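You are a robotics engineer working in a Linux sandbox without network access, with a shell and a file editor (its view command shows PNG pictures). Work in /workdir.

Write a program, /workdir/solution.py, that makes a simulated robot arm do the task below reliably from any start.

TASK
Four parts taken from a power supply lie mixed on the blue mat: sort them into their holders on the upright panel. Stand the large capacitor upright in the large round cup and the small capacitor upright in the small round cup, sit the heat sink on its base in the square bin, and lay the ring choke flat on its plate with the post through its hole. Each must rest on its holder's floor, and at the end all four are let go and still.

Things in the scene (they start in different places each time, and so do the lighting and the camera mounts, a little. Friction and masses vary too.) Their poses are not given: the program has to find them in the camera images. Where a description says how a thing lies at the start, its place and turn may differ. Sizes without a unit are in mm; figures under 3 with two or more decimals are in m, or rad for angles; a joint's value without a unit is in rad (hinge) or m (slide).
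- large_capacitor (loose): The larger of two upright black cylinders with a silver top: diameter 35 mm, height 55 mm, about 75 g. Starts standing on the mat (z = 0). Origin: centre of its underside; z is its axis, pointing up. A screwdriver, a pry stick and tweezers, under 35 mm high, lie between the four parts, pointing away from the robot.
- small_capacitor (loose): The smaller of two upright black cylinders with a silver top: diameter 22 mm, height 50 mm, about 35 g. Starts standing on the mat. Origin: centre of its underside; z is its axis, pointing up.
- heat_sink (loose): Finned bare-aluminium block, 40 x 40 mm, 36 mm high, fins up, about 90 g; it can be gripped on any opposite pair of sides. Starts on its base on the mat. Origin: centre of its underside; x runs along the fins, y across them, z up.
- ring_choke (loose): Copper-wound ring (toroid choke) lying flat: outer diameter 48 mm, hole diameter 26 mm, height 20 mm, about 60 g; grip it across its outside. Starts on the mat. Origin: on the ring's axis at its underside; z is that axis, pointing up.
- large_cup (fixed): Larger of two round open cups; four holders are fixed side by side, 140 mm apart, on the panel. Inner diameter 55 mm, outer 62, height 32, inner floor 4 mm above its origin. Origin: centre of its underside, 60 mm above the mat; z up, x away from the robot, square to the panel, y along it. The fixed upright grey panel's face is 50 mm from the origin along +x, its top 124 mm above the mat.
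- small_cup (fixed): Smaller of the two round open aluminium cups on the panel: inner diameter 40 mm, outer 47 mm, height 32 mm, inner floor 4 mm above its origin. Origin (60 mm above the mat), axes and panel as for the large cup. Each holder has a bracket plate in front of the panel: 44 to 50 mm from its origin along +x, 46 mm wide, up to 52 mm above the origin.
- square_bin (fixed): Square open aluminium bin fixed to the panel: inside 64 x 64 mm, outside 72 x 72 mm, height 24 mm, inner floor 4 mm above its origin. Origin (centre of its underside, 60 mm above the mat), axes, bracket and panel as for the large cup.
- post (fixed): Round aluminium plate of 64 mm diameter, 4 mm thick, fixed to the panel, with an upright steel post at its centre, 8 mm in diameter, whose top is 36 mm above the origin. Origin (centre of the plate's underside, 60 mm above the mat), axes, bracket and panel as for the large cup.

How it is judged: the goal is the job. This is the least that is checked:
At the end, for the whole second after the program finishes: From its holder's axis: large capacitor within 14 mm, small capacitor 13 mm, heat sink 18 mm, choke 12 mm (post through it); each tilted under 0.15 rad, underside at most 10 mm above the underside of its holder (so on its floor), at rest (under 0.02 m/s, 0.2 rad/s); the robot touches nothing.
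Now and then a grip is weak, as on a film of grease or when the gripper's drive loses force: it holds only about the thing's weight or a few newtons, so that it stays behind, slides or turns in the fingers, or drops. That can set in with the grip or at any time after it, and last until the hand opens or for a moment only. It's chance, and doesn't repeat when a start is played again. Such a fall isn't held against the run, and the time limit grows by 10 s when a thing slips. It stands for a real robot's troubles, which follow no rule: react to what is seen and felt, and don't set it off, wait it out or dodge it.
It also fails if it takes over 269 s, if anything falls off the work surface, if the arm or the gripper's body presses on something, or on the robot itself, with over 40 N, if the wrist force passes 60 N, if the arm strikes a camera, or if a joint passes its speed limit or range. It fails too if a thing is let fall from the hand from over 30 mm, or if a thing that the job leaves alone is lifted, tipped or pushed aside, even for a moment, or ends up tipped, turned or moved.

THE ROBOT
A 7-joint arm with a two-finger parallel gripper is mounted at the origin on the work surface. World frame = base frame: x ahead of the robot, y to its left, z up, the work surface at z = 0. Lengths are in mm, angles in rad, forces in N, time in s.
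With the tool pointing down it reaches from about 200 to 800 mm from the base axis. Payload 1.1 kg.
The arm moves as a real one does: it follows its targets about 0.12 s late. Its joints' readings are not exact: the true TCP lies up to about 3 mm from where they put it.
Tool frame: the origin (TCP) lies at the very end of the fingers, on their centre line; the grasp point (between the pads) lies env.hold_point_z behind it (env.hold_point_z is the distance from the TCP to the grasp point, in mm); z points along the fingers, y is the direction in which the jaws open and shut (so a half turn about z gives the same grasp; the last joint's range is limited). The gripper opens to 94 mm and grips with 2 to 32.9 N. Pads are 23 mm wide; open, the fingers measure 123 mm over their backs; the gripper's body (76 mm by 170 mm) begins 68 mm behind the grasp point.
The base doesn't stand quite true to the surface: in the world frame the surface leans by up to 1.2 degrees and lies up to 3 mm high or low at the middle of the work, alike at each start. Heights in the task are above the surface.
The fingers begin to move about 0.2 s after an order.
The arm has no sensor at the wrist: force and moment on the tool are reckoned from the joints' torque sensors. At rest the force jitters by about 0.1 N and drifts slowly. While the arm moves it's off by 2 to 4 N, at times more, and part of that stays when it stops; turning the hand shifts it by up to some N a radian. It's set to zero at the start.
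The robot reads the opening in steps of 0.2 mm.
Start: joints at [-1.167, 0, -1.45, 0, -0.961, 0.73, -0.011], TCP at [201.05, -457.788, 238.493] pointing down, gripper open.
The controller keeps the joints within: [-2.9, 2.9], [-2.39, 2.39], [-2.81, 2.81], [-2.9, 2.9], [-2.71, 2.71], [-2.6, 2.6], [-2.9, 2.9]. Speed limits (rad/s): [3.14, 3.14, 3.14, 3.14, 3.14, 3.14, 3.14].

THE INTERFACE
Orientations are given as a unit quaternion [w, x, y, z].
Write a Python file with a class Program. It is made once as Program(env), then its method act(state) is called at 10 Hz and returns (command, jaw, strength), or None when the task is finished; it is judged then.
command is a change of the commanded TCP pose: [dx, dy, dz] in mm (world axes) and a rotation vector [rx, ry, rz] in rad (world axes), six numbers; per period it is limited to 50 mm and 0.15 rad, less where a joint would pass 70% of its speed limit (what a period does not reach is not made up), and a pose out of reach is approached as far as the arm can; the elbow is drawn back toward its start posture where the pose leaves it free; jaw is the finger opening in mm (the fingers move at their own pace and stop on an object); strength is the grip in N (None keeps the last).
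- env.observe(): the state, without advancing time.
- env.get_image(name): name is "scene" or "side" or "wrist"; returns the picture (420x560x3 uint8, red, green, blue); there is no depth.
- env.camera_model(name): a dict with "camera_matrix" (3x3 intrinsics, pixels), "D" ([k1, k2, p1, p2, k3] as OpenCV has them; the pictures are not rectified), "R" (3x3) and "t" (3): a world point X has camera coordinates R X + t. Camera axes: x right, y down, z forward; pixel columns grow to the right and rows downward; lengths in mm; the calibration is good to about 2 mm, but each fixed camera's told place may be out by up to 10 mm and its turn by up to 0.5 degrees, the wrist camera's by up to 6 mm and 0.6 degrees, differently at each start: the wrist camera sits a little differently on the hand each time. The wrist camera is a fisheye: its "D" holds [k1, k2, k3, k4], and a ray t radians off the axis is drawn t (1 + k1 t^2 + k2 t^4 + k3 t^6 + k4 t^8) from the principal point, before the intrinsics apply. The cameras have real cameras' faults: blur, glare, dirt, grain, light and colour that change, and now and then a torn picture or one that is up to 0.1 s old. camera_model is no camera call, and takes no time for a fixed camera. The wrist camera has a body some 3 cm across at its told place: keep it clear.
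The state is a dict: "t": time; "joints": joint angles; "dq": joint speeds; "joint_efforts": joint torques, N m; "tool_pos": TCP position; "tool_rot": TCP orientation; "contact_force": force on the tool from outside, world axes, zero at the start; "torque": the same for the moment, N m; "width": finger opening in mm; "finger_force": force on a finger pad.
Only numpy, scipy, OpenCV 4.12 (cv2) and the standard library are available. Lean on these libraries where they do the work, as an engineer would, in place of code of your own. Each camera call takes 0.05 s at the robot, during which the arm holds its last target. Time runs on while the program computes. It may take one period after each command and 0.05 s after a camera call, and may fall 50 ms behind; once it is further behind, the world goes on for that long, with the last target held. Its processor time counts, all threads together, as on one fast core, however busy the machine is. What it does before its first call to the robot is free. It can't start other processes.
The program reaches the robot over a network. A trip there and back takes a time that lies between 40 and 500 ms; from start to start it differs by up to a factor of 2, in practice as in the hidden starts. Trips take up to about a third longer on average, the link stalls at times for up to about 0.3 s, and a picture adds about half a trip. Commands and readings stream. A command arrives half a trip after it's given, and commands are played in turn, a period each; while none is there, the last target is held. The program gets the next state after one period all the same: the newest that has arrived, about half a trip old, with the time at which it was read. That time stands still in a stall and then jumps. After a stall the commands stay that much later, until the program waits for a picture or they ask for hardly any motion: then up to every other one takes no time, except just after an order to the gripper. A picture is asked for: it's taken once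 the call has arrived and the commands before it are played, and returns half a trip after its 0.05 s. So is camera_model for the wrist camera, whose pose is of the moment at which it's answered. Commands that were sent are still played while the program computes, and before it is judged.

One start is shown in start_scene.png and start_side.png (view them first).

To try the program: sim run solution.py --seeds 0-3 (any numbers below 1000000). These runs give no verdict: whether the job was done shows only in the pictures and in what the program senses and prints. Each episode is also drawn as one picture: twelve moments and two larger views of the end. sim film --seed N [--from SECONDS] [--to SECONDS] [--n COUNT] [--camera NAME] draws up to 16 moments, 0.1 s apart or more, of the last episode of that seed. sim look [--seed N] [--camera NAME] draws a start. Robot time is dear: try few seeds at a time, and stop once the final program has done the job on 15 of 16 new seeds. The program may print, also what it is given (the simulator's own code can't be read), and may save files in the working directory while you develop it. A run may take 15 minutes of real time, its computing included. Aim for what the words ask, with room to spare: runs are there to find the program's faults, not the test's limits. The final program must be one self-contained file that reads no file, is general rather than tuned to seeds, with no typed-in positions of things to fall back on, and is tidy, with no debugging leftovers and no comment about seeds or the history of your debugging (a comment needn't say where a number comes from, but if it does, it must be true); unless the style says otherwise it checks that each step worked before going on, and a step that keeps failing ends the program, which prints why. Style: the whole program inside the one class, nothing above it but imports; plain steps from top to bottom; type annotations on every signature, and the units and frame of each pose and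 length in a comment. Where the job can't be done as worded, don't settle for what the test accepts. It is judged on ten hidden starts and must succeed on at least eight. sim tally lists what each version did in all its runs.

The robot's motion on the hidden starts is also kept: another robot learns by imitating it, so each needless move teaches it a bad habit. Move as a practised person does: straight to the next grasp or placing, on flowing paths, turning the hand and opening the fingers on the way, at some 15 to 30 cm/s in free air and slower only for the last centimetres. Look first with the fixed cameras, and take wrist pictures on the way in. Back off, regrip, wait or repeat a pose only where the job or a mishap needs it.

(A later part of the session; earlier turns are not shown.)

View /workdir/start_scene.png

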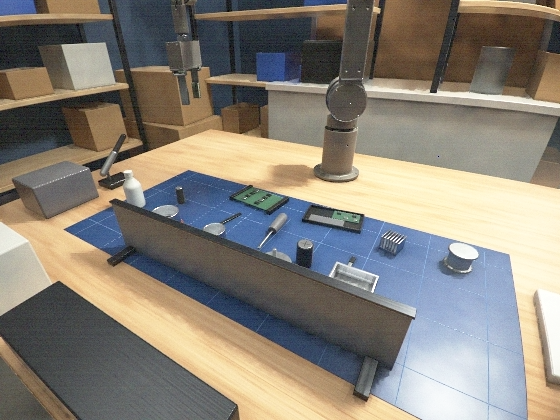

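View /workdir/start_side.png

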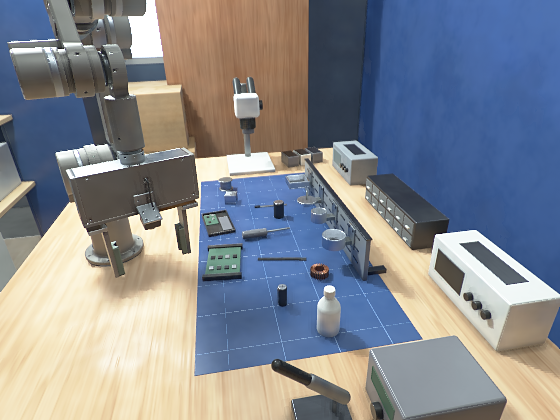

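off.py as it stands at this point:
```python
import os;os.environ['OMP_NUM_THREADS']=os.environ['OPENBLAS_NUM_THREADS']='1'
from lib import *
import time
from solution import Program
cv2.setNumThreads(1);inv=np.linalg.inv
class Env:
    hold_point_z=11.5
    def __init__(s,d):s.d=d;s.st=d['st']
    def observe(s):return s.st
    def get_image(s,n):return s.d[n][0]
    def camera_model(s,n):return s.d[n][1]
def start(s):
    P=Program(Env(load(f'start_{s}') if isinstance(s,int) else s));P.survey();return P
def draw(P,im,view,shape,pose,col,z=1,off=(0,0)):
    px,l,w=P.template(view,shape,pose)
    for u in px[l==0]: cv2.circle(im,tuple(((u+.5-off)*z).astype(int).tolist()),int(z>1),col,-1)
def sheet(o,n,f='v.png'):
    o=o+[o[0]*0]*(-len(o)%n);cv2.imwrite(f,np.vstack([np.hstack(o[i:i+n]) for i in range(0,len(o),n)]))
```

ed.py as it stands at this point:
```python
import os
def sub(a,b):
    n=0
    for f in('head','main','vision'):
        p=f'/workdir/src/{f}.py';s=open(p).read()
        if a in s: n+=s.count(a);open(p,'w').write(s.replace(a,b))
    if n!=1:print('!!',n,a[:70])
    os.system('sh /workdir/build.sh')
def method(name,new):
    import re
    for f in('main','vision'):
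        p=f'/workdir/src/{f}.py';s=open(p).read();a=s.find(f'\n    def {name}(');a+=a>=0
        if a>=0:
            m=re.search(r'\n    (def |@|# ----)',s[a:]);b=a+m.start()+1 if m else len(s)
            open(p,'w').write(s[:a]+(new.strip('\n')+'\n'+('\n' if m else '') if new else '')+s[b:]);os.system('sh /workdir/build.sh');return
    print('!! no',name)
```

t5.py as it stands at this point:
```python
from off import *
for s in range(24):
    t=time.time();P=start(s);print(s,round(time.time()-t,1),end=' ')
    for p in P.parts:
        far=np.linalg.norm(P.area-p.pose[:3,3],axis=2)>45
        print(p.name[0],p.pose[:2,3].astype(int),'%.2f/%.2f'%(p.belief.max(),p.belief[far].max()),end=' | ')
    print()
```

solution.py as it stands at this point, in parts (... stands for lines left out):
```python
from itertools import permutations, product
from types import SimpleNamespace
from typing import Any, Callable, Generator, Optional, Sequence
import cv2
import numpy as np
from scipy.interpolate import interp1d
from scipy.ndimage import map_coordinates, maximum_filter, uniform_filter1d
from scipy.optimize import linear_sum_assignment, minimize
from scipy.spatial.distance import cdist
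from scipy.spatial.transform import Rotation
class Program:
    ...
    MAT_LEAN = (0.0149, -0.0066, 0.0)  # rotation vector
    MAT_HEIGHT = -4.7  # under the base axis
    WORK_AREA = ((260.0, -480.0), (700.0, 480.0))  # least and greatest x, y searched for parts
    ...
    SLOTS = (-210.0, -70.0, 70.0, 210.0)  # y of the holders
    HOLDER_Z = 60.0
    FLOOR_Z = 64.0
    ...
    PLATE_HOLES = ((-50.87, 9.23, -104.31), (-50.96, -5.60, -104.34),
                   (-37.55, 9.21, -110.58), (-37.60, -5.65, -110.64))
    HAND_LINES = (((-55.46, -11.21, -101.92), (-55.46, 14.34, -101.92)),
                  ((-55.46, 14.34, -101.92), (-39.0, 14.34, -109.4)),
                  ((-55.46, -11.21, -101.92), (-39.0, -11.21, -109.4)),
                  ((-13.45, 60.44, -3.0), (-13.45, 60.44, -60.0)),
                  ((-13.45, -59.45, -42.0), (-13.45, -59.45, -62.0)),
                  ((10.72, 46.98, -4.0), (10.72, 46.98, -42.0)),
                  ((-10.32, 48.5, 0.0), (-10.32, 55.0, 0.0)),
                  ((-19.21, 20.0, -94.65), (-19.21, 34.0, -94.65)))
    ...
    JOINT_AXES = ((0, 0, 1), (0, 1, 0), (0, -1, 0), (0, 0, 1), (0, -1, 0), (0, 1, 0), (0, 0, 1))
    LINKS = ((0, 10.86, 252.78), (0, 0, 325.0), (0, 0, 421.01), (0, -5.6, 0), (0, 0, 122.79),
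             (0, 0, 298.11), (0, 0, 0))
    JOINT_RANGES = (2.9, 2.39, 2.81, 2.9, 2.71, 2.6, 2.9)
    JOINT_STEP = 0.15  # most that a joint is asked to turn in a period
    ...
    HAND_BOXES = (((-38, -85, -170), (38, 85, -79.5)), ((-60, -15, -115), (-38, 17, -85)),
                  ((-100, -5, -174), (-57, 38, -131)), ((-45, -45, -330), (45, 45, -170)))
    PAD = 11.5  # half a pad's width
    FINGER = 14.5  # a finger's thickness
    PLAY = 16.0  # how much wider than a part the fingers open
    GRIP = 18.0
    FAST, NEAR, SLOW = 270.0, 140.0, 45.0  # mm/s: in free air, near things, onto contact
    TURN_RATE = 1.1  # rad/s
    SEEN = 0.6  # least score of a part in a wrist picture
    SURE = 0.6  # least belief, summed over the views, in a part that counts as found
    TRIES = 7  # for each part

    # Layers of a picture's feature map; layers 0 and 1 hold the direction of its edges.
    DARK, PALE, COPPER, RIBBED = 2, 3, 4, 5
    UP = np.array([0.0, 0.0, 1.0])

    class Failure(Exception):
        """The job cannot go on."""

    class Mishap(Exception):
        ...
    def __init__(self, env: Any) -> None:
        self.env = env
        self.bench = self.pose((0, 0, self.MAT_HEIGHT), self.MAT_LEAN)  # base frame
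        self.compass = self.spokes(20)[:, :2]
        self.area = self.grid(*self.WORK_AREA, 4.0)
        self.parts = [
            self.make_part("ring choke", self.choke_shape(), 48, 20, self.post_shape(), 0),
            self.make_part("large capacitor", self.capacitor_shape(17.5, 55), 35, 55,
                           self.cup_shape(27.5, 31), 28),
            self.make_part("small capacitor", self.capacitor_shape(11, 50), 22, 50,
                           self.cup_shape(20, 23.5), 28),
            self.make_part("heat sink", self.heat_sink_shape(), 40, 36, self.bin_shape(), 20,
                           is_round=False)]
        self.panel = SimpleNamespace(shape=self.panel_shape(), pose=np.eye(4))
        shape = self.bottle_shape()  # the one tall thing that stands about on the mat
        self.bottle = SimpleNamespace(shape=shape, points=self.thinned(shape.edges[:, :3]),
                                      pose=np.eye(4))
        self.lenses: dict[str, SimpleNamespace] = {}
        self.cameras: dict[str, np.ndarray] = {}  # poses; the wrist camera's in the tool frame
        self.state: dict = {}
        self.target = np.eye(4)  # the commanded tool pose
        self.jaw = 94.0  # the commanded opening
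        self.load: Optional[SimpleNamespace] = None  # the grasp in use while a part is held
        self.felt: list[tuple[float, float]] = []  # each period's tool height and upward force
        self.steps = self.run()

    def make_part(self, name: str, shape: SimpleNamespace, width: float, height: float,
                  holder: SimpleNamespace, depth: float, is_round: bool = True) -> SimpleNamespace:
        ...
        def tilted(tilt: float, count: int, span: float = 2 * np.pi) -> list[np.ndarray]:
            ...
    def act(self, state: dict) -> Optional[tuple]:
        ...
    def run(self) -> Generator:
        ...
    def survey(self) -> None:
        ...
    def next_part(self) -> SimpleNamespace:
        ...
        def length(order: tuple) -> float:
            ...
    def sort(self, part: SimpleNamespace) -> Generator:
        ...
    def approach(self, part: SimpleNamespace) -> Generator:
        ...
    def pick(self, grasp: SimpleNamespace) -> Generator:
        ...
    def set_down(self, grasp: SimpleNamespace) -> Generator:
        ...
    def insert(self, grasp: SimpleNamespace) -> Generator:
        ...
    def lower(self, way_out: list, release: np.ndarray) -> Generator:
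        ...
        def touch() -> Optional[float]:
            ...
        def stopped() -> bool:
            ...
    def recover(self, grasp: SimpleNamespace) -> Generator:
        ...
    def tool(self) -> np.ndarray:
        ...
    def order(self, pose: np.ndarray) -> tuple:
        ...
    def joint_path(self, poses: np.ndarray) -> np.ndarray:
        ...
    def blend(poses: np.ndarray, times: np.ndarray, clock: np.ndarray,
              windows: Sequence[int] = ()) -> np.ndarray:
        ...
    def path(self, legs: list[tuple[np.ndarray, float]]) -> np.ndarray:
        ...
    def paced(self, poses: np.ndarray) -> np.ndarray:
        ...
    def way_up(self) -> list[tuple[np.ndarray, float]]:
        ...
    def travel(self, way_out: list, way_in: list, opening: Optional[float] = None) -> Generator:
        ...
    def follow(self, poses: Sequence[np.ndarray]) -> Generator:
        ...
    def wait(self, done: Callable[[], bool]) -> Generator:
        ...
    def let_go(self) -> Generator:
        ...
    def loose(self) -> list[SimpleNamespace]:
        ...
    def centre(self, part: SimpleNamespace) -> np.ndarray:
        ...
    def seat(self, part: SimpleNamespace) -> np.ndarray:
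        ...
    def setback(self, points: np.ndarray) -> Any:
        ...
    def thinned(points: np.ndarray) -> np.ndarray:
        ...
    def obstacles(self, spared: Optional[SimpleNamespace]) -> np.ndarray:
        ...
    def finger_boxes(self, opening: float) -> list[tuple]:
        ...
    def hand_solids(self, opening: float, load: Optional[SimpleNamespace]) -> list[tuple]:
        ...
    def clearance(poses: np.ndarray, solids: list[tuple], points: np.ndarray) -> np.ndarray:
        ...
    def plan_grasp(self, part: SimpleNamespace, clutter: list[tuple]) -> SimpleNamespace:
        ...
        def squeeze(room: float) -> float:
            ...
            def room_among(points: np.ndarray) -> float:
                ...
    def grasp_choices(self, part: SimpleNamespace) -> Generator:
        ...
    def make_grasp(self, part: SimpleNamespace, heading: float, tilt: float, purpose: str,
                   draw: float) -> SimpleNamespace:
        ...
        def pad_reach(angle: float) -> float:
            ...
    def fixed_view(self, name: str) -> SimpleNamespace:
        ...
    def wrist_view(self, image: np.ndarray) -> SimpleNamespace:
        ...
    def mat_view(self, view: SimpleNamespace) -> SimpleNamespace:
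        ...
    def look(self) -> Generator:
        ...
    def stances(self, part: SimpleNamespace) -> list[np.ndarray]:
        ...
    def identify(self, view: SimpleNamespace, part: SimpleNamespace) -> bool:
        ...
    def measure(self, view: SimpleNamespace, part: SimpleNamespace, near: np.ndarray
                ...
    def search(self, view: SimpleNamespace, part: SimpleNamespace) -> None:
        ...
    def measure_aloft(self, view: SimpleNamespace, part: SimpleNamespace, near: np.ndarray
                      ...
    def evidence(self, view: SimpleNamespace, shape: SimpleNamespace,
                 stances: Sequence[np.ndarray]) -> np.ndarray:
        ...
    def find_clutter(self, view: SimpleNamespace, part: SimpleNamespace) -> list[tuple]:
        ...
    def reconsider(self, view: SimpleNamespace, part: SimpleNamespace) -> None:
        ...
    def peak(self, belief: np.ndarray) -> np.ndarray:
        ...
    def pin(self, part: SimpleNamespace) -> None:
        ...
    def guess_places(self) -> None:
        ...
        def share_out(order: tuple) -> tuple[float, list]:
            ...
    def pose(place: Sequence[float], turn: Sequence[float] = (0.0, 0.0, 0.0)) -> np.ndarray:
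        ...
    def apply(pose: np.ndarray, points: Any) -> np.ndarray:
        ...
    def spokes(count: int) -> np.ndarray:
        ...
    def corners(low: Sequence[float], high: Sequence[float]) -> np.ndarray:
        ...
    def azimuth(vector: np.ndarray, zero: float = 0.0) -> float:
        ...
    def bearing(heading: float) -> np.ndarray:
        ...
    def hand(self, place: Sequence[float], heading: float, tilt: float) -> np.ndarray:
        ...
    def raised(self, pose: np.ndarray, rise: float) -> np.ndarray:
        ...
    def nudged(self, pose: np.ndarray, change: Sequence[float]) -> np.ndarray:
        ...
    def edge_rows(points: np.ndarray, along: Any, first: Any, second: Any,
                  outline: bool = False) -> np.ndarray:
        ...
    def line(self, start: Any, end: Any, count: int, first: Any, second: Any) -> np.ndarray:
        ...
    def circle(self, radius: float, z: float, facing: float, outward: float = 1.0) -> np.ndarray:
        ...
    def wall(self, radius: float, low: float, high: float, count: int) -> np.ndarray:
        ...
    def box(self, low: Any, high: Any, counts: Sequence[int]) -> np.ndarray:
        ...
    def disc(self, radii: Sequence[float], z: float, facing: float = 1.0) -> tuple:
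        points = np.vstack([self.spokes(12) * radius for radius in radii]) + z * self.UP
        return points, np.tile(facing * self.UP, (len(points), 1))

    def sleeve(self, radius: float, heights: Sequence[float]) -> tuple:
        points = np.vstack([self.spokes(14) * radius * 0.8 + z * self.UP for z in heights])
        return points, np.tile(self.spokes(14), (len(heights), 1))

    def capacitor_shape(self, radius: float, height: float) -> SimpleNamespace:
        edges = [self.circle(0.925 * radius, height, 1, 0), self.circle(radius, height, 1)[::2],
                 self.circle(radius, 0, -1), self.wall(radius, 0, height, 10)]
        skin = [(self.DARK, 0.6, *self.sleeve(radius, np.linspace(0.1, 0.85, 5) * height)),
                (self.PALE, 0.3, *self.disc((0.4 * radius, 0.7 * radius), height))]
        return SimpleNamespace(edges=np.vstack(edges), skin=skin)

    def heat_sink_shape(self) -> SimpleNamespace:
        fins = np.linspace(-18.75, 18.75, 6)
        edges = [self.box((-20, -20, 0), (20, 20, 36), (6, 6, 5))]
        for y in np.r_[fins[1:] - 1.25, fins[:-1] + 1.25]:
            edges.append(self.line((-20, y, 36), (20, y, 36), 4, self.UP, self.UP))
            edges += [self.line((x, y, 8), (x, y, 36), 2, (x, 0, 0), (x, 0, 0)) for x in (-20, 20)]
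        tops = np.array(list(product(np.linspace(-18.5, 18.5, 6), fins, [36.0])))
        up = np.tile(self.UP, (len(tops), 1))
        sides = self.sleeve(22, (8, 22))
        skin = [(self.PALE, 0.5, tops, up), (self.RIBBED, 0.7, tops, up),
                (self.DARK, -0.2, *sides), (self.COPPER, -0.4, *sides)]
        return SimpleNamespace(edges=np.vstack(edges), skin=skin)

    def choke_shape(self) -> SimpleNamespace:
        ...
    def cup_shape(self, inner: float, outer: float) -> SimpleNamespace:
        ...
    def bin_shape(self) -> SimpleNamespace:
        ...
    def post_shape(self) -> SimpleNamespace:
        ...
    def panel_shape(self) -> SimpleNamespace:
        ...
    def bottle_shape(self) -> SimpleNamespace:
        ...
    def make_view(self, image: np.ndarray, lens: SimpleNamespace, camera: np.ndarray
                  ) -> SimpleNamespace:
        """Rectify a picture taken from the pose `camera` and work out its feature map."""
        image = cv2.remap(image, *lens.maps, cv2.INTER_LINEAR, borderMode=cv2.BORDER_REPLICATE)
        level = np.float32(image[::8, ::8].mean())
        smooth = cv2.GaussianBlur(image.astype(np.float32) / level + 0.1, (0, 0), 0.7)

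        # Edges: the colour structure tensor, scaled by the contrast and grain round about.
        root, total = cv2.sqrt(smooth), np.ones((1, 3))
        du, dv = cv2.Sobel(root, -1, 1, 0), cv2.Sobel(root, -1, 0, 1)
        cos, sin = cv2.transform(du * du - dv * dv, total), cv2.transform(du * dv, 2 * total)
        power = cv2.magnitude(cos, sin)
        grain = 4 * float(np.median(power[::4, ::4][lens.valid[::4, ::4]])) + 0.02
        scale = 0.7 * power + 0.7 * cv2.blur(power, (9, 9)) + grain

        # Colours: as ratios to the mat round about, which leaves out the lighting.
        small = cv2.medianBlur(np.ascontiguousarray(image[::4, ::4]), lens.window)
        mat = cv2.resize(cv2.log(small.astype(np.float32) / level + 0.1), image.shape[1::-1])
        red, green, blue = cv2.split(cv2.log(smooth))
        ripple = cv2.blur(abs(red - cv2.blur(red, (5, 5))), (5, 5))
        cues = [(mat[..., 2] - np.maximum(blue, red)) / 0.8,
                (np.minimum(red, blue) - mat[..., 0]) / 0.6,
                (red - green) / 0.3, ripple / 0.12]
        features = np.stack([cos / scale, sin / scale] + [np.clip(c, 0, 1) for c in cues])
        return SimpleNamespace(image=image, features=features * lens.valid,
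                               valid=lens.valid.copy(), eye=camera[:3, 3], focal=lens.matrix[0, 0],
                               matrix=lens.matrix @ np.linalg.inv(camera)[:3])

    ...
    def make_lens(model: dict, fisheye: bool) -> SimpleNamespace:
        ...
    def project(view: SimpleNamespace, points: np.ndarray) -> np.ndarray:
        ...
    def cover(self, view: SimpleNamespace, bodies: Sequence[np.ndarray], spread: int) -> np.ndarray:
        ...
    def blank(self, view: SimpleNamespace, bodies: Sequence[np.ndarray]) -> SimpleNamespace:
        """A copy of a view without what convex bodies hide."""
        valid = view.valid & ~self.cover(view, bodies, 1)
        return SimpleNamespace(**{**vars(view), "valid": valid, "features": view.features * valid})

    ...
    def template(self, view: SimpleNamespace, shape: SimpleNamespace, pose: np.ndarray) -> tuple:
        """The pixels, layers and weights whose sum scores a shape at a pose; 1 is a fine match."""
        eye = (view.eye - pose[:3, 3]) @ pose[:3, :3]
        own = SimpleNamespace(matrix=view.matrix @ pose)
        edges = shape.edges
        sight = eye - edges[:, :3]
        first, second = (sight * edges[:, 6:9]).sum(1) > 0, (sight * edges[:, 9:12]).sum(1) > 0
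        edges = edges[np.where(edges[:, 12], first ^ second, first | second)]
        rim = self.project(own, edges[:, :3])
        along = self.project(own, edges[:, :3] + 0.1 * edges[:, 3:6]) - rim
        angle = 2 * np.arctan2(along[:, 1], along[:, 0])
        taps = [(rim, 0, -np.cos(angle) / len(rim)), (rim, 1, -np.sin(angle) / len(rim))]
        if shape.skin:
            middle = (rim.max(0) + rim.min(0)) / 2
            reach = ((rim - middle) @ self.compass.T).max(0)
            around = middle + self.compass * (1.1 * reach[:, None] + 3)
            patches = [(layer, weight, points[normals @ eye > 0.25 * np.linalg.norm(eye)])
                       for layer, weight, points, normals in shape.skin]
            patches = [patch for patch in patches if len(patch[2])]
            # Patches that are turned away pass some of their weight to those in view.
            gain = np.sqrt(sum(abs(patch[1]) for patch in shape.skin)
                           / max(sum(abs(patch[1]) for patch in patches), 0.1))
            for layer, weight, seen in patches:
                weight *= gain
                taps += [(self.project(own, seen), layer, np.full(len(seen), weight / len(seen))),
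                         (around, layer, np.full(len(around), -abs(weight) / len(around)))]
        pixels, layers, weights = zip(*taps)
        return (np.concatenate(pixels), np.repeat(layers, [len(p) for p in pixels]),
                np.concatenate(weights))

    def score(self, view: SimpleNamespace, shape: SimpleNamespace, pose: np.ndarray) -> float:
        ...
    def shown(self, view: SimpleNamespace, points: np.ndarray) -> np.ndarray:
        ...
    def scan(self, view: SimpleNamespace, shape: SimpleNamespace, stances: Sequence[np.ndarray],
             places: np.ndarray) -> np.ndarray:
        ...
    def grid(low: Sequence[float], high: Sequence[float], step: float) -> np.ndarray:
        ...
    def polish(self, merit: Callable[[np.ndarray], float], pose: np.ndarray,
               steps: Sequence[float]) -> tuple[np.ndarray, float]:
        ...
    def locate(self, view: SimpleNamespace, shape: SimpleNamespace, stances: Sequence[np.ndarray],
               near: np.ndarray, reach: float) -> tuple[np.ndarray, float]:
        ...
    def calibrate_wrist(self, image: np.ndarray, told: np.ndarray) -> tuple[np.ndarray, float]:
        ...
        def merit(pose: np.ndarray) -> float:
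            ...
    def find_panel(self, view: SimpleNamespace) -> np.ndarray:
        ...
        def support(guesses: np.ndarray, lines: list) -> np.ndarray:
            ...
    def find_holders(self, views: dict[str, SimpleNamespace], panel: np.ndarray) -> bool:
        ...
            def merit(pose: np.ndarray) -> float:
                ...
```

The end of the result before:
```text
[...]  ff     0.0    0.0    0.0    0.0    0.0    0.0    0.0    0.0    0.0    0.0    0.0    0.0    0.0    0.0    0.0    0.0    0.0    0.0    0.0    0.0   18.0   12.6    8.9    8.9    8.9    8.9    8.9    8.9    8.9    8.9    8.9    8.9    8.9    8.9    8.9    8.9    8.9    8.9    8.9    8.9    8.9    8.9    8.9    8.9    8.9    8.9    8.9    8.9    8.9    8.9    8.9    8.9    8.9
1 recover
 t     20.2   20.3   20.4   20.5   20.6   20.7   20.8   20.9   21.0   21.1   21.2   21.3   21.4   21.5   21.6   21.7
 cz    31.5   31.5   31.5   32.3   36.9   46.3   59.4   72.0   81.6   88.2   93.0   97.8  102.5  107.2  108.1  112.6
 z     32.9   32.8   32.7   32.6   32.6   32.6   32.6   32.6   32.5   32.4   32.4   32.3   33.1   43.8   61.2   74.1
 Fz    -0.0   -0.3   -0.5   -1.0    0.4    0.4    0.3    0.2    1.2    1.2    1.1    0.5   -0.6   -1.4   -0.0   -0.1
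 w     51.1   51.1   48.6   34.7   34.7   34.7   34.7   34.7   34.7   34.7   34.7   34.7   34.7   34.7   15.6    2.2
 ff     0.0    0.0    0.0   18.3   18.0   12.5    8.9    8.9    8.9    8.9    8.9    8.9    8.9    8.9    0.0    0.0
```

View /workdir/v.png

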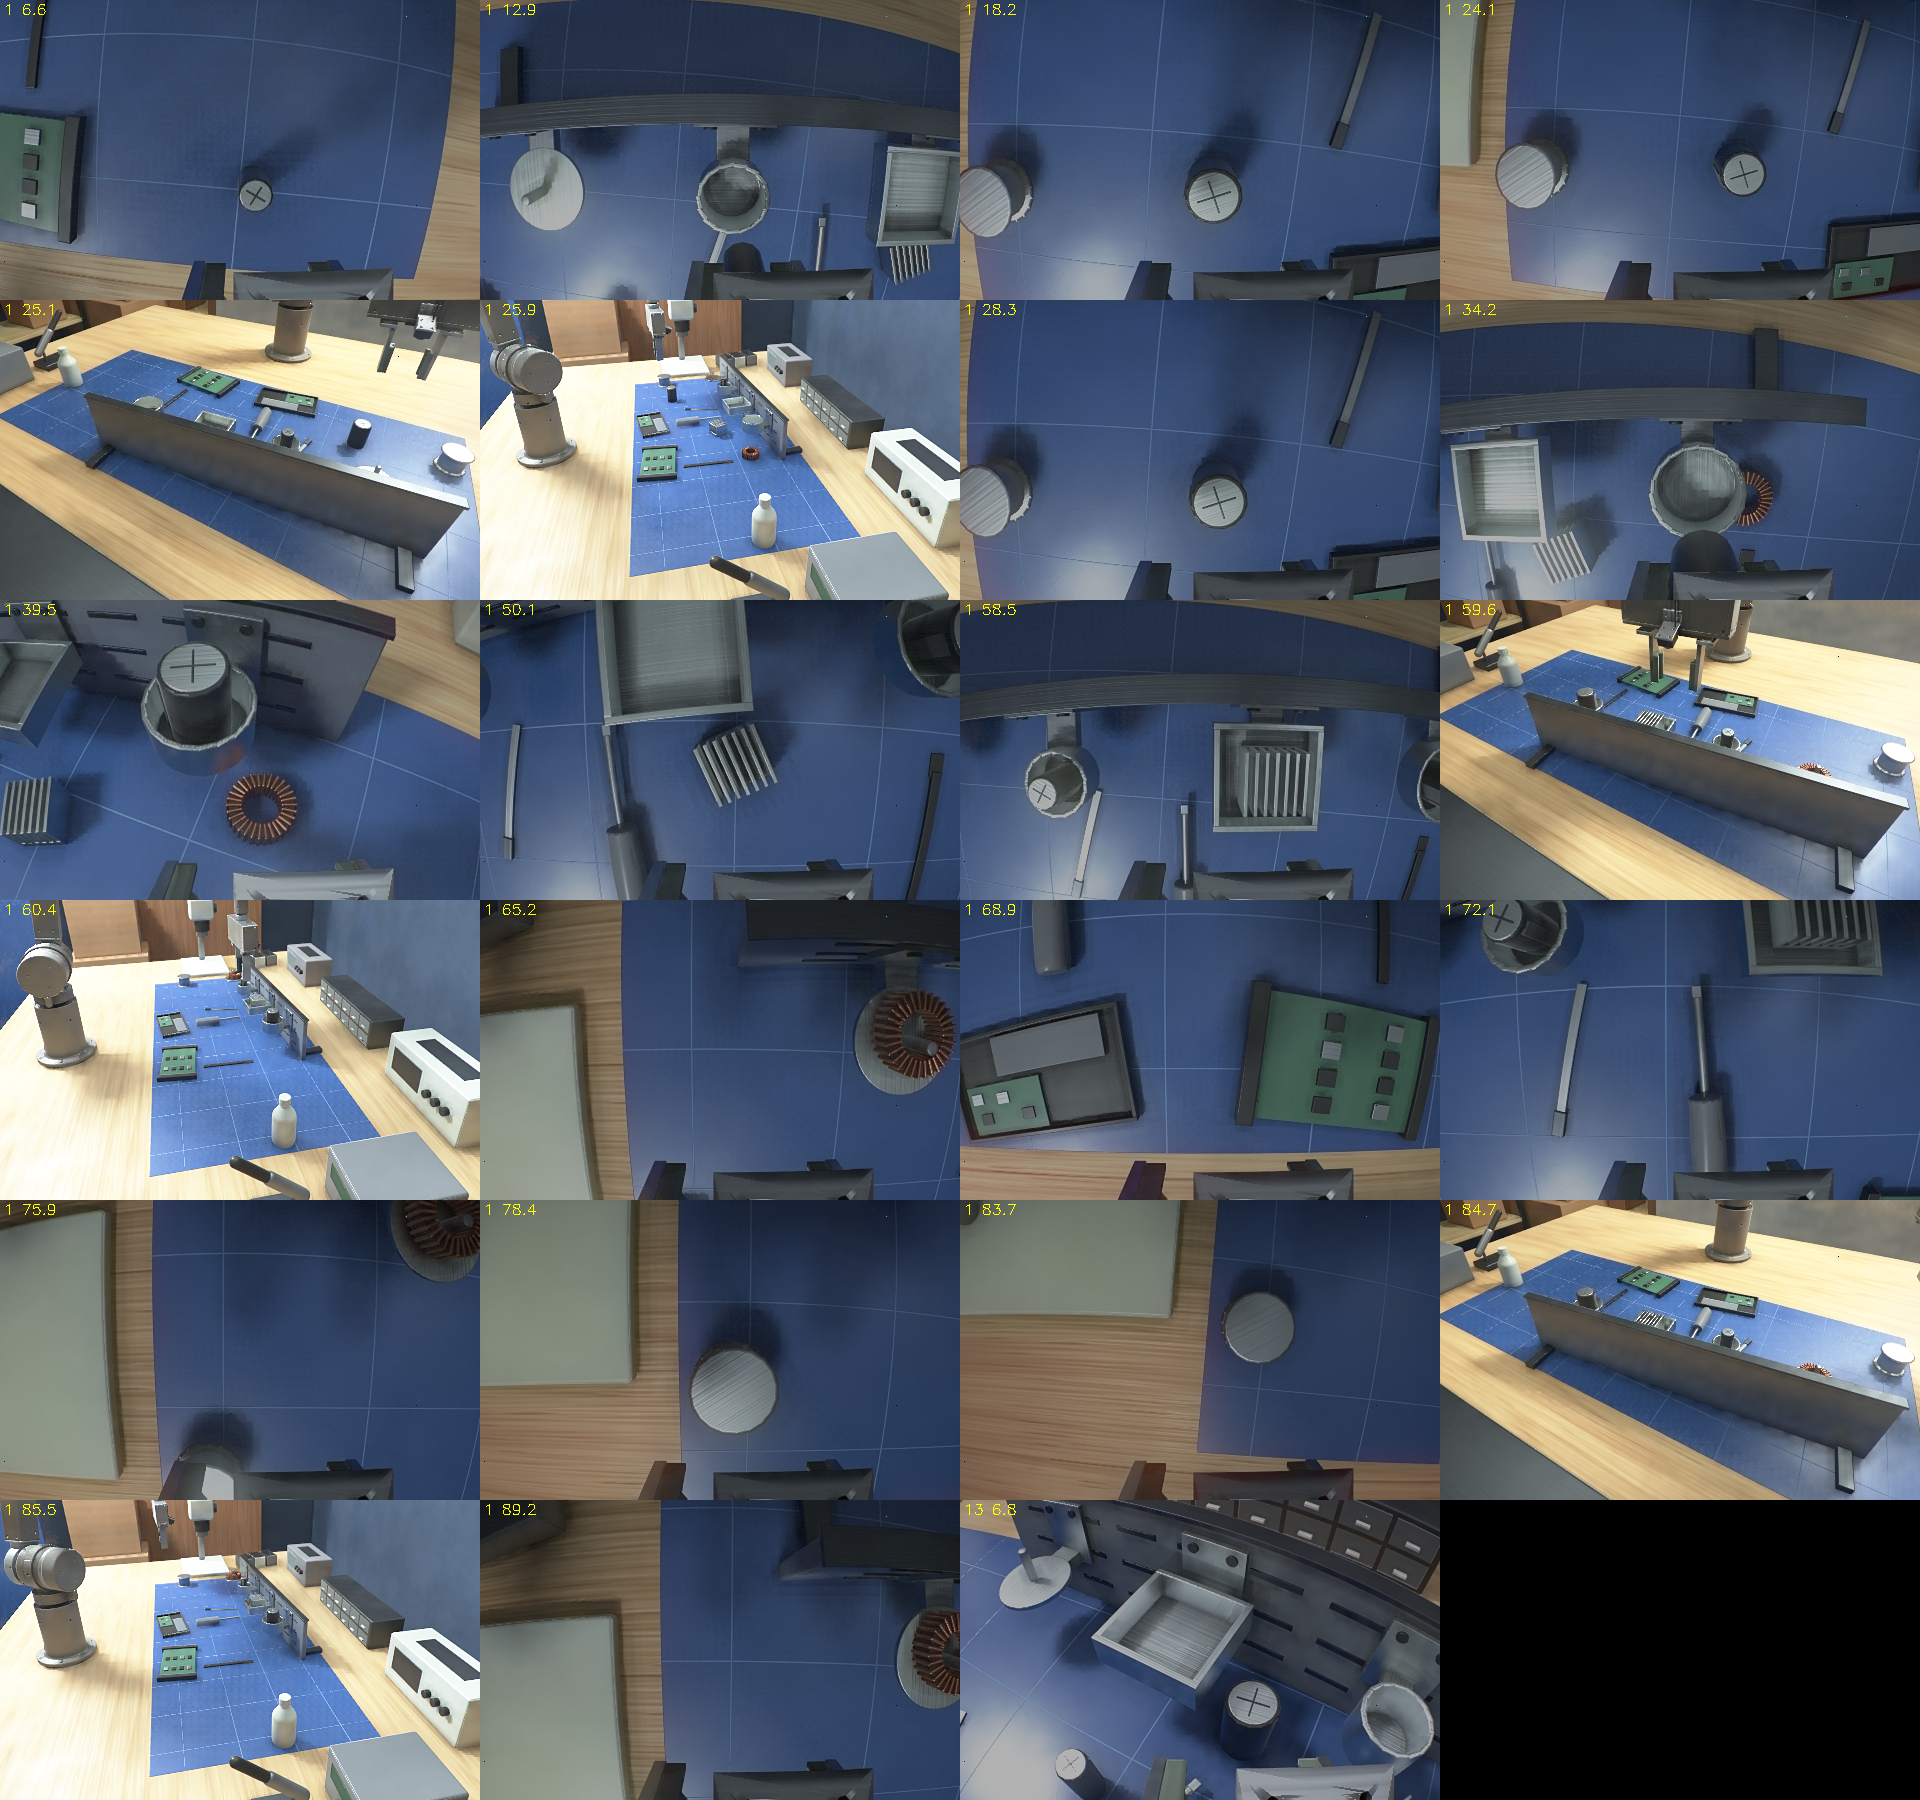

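```bash
cd /workdir; cat >> off.py <<'E'
def finish(g):
    try:
        while 1:next(g)
    except StopIteration as e:return e.value
def replay(s):
    pics,m,log,ev=load(f'run_{s}');d={n:(im,m[n]) for n,im,st in pics[:3]};d['st']=pics[2][2];P=start(d)
    for n,im,st in pics[3:]:
        P.env.d[n]=(im,None);P.env.st=P.state=st
        if n=='wrist':P.target=P.tool();yield P,st['t'],finish(P.look())
E
cat > t9.py <<'E'
from off import *
import sys
from types import SimpleNamespace as S
for s in sys.argv[1:]:
  for P,t,v in replay(s):
    o=[]
    for p in P.parts:
        seat=P.seat(p)
        if P.shown(v,P.apply(seat,p.points)).mean()>.85:
            e=S(edges=p.shape.edges[p.shape.edges[:,2]>=p.depth],skin=[] if p.depth else p.shape.skin);fl=P.pose((0,0,64))
            f,sc=P.locate(v,e,[fl@x for x in p.upright],seat[:3,3],14);f2,s2=P.locate(v,e,[fl@x for x in p.leaning+p.toppled],seat[:3,3],14)
            o.append('%s %s %.2f/%.2f'%(p.name[0],(f-seat)[:2,3].round(1),sc,s2))
    if o:print(s,round(t,1),' | '.join(o))
E
python3 t9.py 1 4 5 6 11 16 19
```

```text
1 12.9 r [-0.4 -8.2] 0.17/0.36 | s [ 7.5 10.5] 0.29/0.52 | h [-8.4 12.5] 0.25/0.87
1 34.2 l [8.4 9.4] 0.32/0.67 | h [ 7.7 -9.8] 0.25/0.92
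1 39.5 l [-3.  -0.6] 0.60/0.68 | h [-15.2  -7.9] 0.24/0.58
1 50.1 h [-11.3 -11. ] 0.15/0.56
1 58.5 l [-1.7 -2.2] 0.38/0.70 | s [-1.6  0.4] 0.45/0.60 | h [ 0.5 -9.6] 0.43/0.55
1 65.2 r [ 5.4 -0.5] 0.92/0.75
1 72.1 s [-0.7 -1. ] 0.37/0.62
1 89.2 r [ 5.1 -0.8] 1.02/0.80
4 5.9 r [-8.1 -3.5] 0.16/0.20
4 28.5 r [ 1.6 -1.5] 0.92/0.81 | s [10.4 -2.1] 0.38/0.61 | h [9.3 3.7] 0.25/0.70
5 10.5 s [ 11.9 -16.7] 0.28/0.64 | h [12.2 -5.9] 0.40/0.77
5 20.2 r [-3. -4.] 0.22/0.26 | l [11.1 -8.9] 0.18/0.48 | s [-1.9 11.9] 0.25/0.48
6 9.9 r [-11.5 -11.6] 0.12/0.24 | s [ 2.9 -3.5] 0.21/0.62
6 19.8 l [10.5  8.7] 0.31/0.50 | s [-3.8 11.6] 0.27/0.46 | h [12.5  3.9] 0.28/0.92
11 12.2 r [ 6.8 -5.2] 0.21/0.41 | l [13.3 -5.8] 0.37/0.61 | h [14.7 -5.2] 0.25/0.94
11 17.1 r [-8.  -4.2] 0.17/0.21 | l [-2.4 -1.6] 0.38/0.58 | h [-12.8  -7.5] 0.19/0.43
11 37.3 l [0.7 0. ] 0.57/0.49 | s [-10.7  12.8] 0.19/0.79 | h [ 1.2 -2.7] 0.50/0.54
11 45.0 h [-2.   0.2] 0.33/0.51
16 11.5 r [ 7.  -4.2] 0.18/0.24 | l [ 11.1 -11.2] 0.21/0.59 | h [ 12.6 -14. ] 0.24/0.90
16 16.6 r [ 1.3 -1.4] 1.22/0.89 | l [-14.8  13.8] 0.34/0.53 | s [ -1.1 -11. ] 0.24/0.55
16 25.5 r [ 1.8 -1.2] 0.98/0.81
19 13.3 s [-2.2 12.4] 0.29/0.67 | h [14.6  8.7] 0.34/0.68
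19 23.9 r [-2.1 -8.4] 0.26/0.43 | l [ 8.8 -9.5] 0.38/0.63
19 37.5 r [-3.5  8.1] 0.21/0.16 | l [-3.4 -0.5] 0.46/0.52 | s [3.7 3.7] 0.55/0.85
```

```bash
cd /workdir; cat > t10.py <<'E'
from off import *
o=[]
W={'1':{6.6:[(2,315,-338,0)],18.2:[(1,383,283,0)],50.1:[(3,499,0,0)],58.5:[(3,),(2,)],39.5:[(1,),(3,499,0,0)]},'19':{6.5:[(3,542,-319,0)],18.4:[(1,470,245,0)],29.2:[(2,442,-5,0)]},'11':{17.1:[(1,),(3,516,35,0)]}}
for s in W:
  for P,t,v in replay(s):
    for w in W[s].get(round(t,1),[]):
        p=P.parts[w[0]]
        f=P.measure(v,p,np.array(w[1:],float))[0] if len(w)>1 else P.seat(p)
        x,y=np.mgrid[-32:32:.2,-32:32:.2];uv=P.project(v,P.apply(f,np.dstack([x,y,x*0+p.height]))).astype('f4');im=cv2.remap(v.image,uv,None,2)[...,::-1];im=np.clip(im*(230/im.max()),0,255).astype('u1').copy()
        for e in p.shape.edges[p.shape.edges[:,2]==p.height]:cv2.circle(im,(int(e[1]*5+160),int(e[0]*5+160)),1,(0,0,255),-1)
        o.append(im)
sheet(o,4)
E
python3 t10.py
```

View /workdir/v.png

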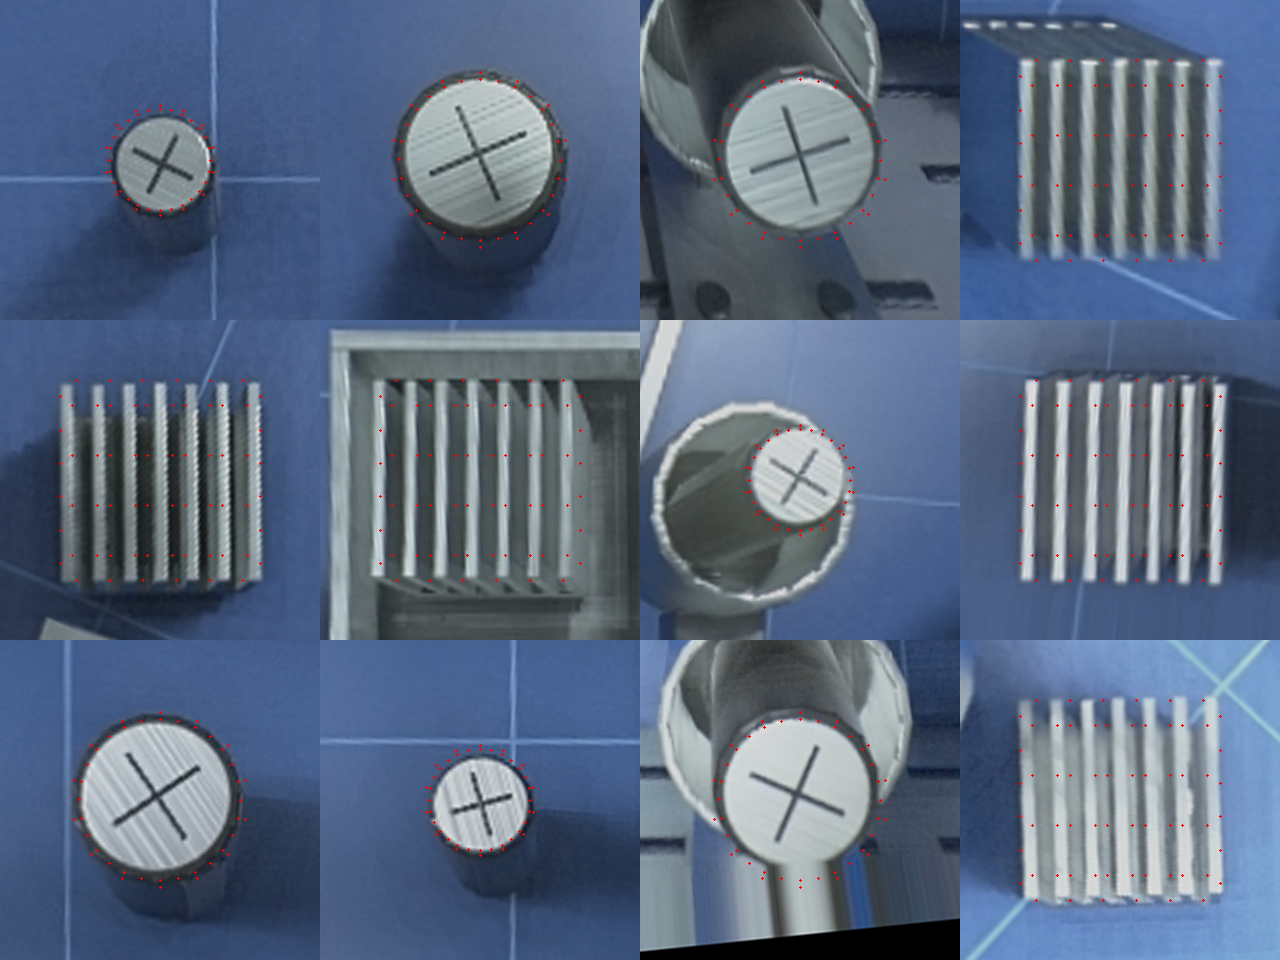

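```bash
cd /workdir; python3 - <<'E'
from ed import *
method('capacitor_shape','''
    def capacitor_shape(self, radius: float, height: float) -> SimpleNamespace:
        silver = 0.86 * radius
        edges = [self.circle(silver, height, 1, 0), self.circle(radius - 0.4, height - 1, 1)[::2],
                 self.circle(radius, 0, -1), self.wall(radius, 0, height, 10)]
        skin = [(self.DARK, 0.6, *self.sleeve(radius, np.linspace(0.1, 0.85, 5) * height)),
                (self.PALE, 0.3, *self.disc((0.4 * radius, 0.7 * radius), height)),
                (self.RELIEF, 0.15, *self.disc([silver - 1], height)),
                (self.RELIEF, -0.15, *self.disc([silver + 1], height))]
        return SimpleNamespace(edges=np.vstack(edges), skin=skin)
''')
sub("fins = np.linspace(-18.75, 18.75, 6)","fins = np.linspace(-18.75, 18.75, 7)")
sub("self.line((-20, y, 36), (20, y, 36), 4,","self.line((-20, y, 36), (20, y, 36), 3,")
sub("np.linspace(-18.5, 18.5, 6), fins","np.linspace(-19, 19, 4), fins")
sub("""        skin = [(self.PALE, 0.5, tops, up), (self.RIBBED, 0.7, tops, up),
""","""        gaps = tops[tops[:, 1] < fins[-1]] + (0, 3.1, 0)
        skin = [(self.PALE, 0.5, tops, up), (self.RIBBED, 0.7, tops, up),
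                (self.RELIEF, 0.25, tops, up), (self.RELIEF, -0.25, gaps, up[:len(gaps)]),
""")
sub("DARK, PALE, COPPER, RIBBED = 2, 3, 4, 5","RELIEF, DARK, PALE, COPPER, RIBBED = 2, 3, 4, 5, 6")
sub("""        features = np.stack([cos / scale, sin / scale] + [""","""        relief = red - cv2.blur(red, (7, 7))
        relief /= abs(relief) + 0.04
        features = np.stack([cos / scale, sin / scale, relief] + [""")
sub("""                taps += [(self.project(own, seen), layer, np.full(len(seen), weight / len(seen))),
                         (around, layer, np.full(len(around), -abs(weight) / len(around)))]
""","""                taps.append((self.project(own, seen), layer, np.full(len(seen), weight / len(seen))))
                if layer != self.RELIEF:
                    taps.append((around, layer, np.full(len(around), -abs(weight) / len(around))))
""")
sub("self.cover(view, bodies, 1)","self.cover(view, bodies, 2)")
E
cat > t9.py <<'E'
from off import *
import sys
from types import SimpleNamespace as S
for s in sys.argv[1:]:
  for P,t,v in replay(s):
    o=[]
    for p in P.parts:
        seat=P.seat(p)
        if P.shown(v,P.apply(seat,p.points)).mean()>.85:
            e=S(edges=p.shape.edges[p.shape.edges[:,2]>=p.depth],skin=[k for k in p.shape.skin if k[0]==P.RELIEF or k[0]==P.COPPER and k[1]>0]);fl=P.pose((0,0,64))
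            f,sc=P.locate(v,e,[fl@x for x in p.upright],seat[:3,3],14);f2,s2=P.locate(v,e,[fl@x for x in p.leaning],seat[:3,3],14)
            o.append('%s %s %.2f/%.2f'%(p.name[0],(f-seat)[:2,3].round(1),sc,s2))
    m=P.mat_view(v);q=[]
    for p in P.parts:
        k=P.peak(P.evidence(m,p.shape,p.upright));f,sc=P.measure(v,p,k);q.append('%s%s%.2f'%(p.name[0],f[:2,3].astype(int),sc) if sc>.5 else '')
    print(s,round(t,1),' | '.join(o),' MAT',*q)
E
python3 t9.py 1 4 6 11 16 19 13; python3 t5.py | cut -d'|' -f2-4
```

```text
1 6.6   MAT  l[ 339 -202]0.69 s[ 314 -337]1.32 
1 12.9 r [-0.4 -8.2] 0.17/0.36 | s [ 5.8 10.4] 0.23/0.39 | h [-10.2  13.4] 0.32/0.41  MAT  l[386 282]1.16 s[481 154]0.99 h[499   2]2.46
1 18.2   MAT  l[382 283]1.44 s[268 295]0.73 h[372 287]0.70
1 24.1   MAT  l[379 279]1.36  h[376 269]0.73
1 28.3   MAT  l[378 279]1.44 s[268 297]0.70 h[374 285]0.70
1 34.2 l [-1.9 11.6] 0.32/0.41 | h [12.6  5.1] 0.43/0.33  MAT r[ 561 -149]0.89 l[ 500 -132]1.06 s[ 508 -135]0.76 h[500   0]1.55
1 39.5 l [-1.4 -0.3] 0.98/0.46 | h [-14.2  -5.2] 0.19/0.27  MAT r[ 558 -151]0.96   h[498   0]1.82
1 50.1 h [-13.9  -5. ] 0.26/0.40  MAT  l[447  73]0.58 s[451  72]0.58 h[499   0]2.11
1 58.5 l [-1.  -0.4] 0.67/0.40 | s [-0.8 -0.8] 0.88/0.60 | h [ 0.3 -7.9] 0.98/0.80  MAT    h[399  99]1.02
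1 65.2 r [ 5.4 -0.5] 0.92/0.75  MAT    h[547 259]0.61
1 68.9   MAT  l[335  45]0.67 s[390  66]0.66 
1 72.1 s [-1.6 -0.5] 0.72/0.40  MAT    h[504 101]0.63
1 75.9   MAT  l[392 443]0.77 s[325 167]0.73 h[327 442]0.54
1 78.4   MAT    h[357 441]0.65
1 83.7   MAT  l[349 454]0.60 s[375 447]0.57 h[347 451]0.57
1 89.2 r [ 5.1 -0.8] 1.02/0.80  MAT  l[626 383]0.80 s[627 386]0.59 h[387 452]0.59
4 5.9 r [-8.1 -3.5] 0.16/0.20  MAT r[ 432 -366]1.25 l[ 560 -172]1.35 s[ 558 -165]0.54 h[ 552 -176]0.74
4 14.4   MAT r[ 431 -367]0.86 l[ 522 -445]0.53  h[ 436 -364]0.69
4 24.0   MAT   s[485 244]1.30 h[518 141]1.87
4 28.5 r [ 1.6 -1.5] 0.92/0.81 | s [ 9.6 -2.5] 0.34/0.43 | h [13.6  9.4] 0.35/0.42  MAT    h[680 227]0.81
4 33.4   MAT    h[517 142]1.69
6 5.6   MAT  l[ 453 -159]1.67 s[ 454 -166]0.86 h[ 425 -420]0.54
6 9.9 r [-6.1 -9.6] 0.17/0.23 | s [ 0.8 -4.1] 0.30/0.43  MAT r[ 512 -112]0.95 l[ 512 -111]0.76 s[ 565 -167]0.68 h[ 573 -115]0.63
6 14.9   MAT  l[ 452 -160]1.16  h[443  61]1.79
6 19.8 l [7.9 9.2] 0.26/0.37 | s [13.1  6.6] 0.30/0.44 | h [12.3  4. ] 0.35/0.30  MAT  l[527 146]0.81 s[537 375]1.64 h[663 390]0.69
6 25.1   MAT    h[442  63]1.71
6 33.2   MAT   s[533 378]1.40 h[410 425]0.59
11 6.5   MAT  l[ 396 -371]1.32 s[ 397 -365]0.51 h[ 289 -344]0.55
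11 12.2 r [ 6.8 -5.2] 0.21/0.41 | l [ 9.3 -4.5] 0.31/0.39 | h [12.9 -1.9] 0.39/0.32  MAT r[405 352]0.62 l[486  38]1.05 s[ 548 -203]1.07 h[517   8]0.64
11 17.1 r [-8.  -4.2] 0.17/0.21 | l [-1.5 -0.5] 0.75/0.50 | h [-10.6   0.7] 0.19/0.21  MAT  l[589 -46]0.89 s[584 -55]0.71 h[516  35]1.75
11 27.5   MAT r[390 373]0.93 l[323 166]0.65  h[396 373]0.66
11 37.3 l [ 0.5 -0.2] 0.58/0.52 | s [ 4.8 13. ] 0.22/0.29 | h [ 1.1 -2.6] 0.89/0.42  MAT  l[ 539 -194]0.52 s[ 543 -196]0.71 
11 45.0 h [-4.5  0.9] 0.72/0.50  MAT  l[355  47]0.59 s[ 471 -214]1.27 h[347  68]0.52
16 6.4   MAT r[ 380 -380]1.02   h[ 387 -373]0.52
16 11.5 r [ 7.  -4.2] 0.18/0.24 | l [10.5 -9.5] 0.19/0.41 | h [ 12.8 -12.5] 0.32/0.36  MAT r[ 524 -192]0.93 l[ 533 -193]1.09 s[508 -65]1.76 h[ 639 -184]0.63
16 16.6 r [ 1.3 -1.4] 1.22/0.89 | l [-13.9   8.4] 0.33/0.50 | s [-0.4 -9.9] 0.30/0.39  MAT  l[498 -62]0.96 s[504 -64]1.64 h[563 -20]0.61
16 25.5 r [ 1.8 -1.2] 0.98/0.81  MAT  l[ 603 -127]0.56 s[506 -64]1.34 h[444 177]1.79
16 33.8   MAT  l[444 176]0.57 s[350  47]0.73 h[442 180]2.26
19 6.5   MAT    h[ 542 -319]2.23
19 13.3 s [-3.1 11.4] 0.33/0.46 | h [5.5 9.5] 0.32/0.40  MAT r[555 -11]0.73 l[455   0]0.76 s[445  -2]1.69 h[525 267]0.61
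19 18.4   MAT  l[470 245]1.40  h[467 237]0.79
19 23.9 r [-2.1 -8.4] 0.26/0.43 | l [11.7 10.4] 0.37/0.46  MAT  l[ 470 -178]1.10 s[445  -5]1.77 
19 29.2   MAT  l[328 151]0.55 s[442  -4]1.36 h[338  93]0.79
19 37.5 r [-3.5  8.1] 0.21/0.16 | l [-2.   0.7] 0.65/0.61 | s [4.7 2.7] 0.91/0.47  MAT r[551 -14]1.10 l[547  -9]0.63 s[531 -20]0.55 
13 6.8 r [-9.5 -5. ] 0.09/0.21 | s [-7.2  5.4] 0.29/0.43 | h [  3.2 -14.1] 0.21/0.34  MAT  l[577 -63]1.60 s[493  15]1.63 h[ 561 -191]1.53
 l [404 216] 2.13/0.37 | s [ 540 -288] 1.39/1.26 | h [ 492 -372] 0.36/0.26 
 l [384 280] 2.25/0.65 | s [ 316 -340] 2.84/1.22 | h [504 408] 0.49/0.37 
 l [532   8] 1.44/0.46 | s [364 340] 1.45/0.72 | h [500 -80] 0.83/0.54 
 l [ 548 -356] 2.07/0.63 | s [552 -48] 2.23/1.65 | h [416 148] 0.52/0.52 
 l [ 556 -172] 2.26/0.40 | s [480 244] 1.83/1.83 | h [512 148] 0.53/0.43 
 l [480 140] 2.07/0.47 | s [444 276] 1.67/1.16 | h [ 564 -332] 1.28/0.42 
 l [ 456 -160] 3.45/0.45 | s [536 384] 2.02/2.02 | h [448  68] 0.91/0.34 
 l [ 564 -176] 2.08/0.31 | s [432 124] 1.87/1.34 | h [ 408 -156] 1.65/0.64 
 l [480 -96] 2.35/0.82 | s [ 372 -340] 2.78/1.53 | h [432 124] 1.00/0.39 
 l [392 328] 1.93/0.41 | s [532 -20] 2.23/1.16 | h [424 -16] 0.66/0.46 
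 l [ 508 -284] 1.75/0.43 | s [428 220] 1.93/1.19 | h [484 -52] 0.90/0.44 
 l [ 396 -376] 3.20/0.21 | s [ 540 -212] 1.84/1.84 | h [520  32] 0.95/0.64 
 l [416 380] 1.69/0.81 | s [552 160] 2.49/1.23 | h [560  48] 1.23/0.35 
 l [568 -68] 1.14/1.14 | s [488  12] 2.15/0.92 | h [ 544 -196] 0.52/0.52 
 l [508 200] 1.81/0.23 | s [ 468 -260] 2.12/1.46 | h [ 552 -220] 0.72/0.49 
 l [ 416 -168] 2.83/0.23 | s [ 344 -256] 2.22/2.03 | h [472 180] 1.06/0.39 
 l [580 -16] 1.05/1.05 | s [504 -68] 2.77/0.83 | h [444 180] 1.11/0.92 
 l [420 328] 1.99/0.61 | s [516 100] 2.17/1.17 | h [512 -60] 0.79/0.25 
 l [448 356] 1.52/0.37 | s [504 152] 0.97/0.97 | h [ 496 -124] 1.13/0.37 
 l [472 248] 2.27/0.74 | s [440  -4] 2.02/1.44 | h [ 540 -320] 1.09/0.90 
 l [348 252] 2.01/0.32 | s [448 -28] 1.54/1.38 | h [424 -96] 0.76/0.34 
 l [492 152] 1.64/0.72 | s [ 392 -196] 2.83/0.84 | h [ 548 -372] 0.87/0.52 
 l [464 -36] 2.25/0.63 | s [404 184] 2.03/1.46 | h [548 204] 1.20/0.64 
 l [ 520 -304] 2.97/0.59 | s [520 -20] 2.32/1.68 | h [ 456 -184] 1.79/0.59
```

```bash
cd /workdir; cat > t11.py <<'E'
from off import *
o=[]
W={'11':{37.3:[(2,544,-212,0)]},'16':{16.6:[(1,576,-12,0)]},'19':{37.5:[(0,556,-8,0)]}}
for s in W:
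  for P,t,v in replay(s):
    for w in W[s].get(round(t,1),[]):
        p=P.parts[w[0]];f,sc=P.measure(v,p,np.array(w[1:],float));m=P.mat_view(v);print(f[:2,3],sc,P.shown(m,P.apply(f,p.points)).mean())
        c=P.project(v,f[:3,3]+[0,0,25]).round();x=v.image[...,::-1]*(90/v.image.mean());x[~m.valid]*=.6
        for x in (x,np.dstack([m.features[P.DARK]*255]*3),np.dstack([np.hypot(*m.features[:2])*200]*3)):
            im=cv2.resize(cv2.getRectSubPix(np.clip(x,0,255).astype('u1'),(111,111),tuple(c)),None,fx=3,fy=3,interpolation=2);draw(P,im,v,p.shape,f,(0,0,255),3,c-55);o.append(im)
sheet(o,3)
E
python3 t11.py
```

View /workdir/v.png

```text
[ 544.69 -196.75] 0.7127425121016164 0.7361111111111112
[574.29 -14.16] 1.1507437836712877 0.7738095238095238
[551.81 -14.47] 1.0963360809787235 0.9166666666666666
```

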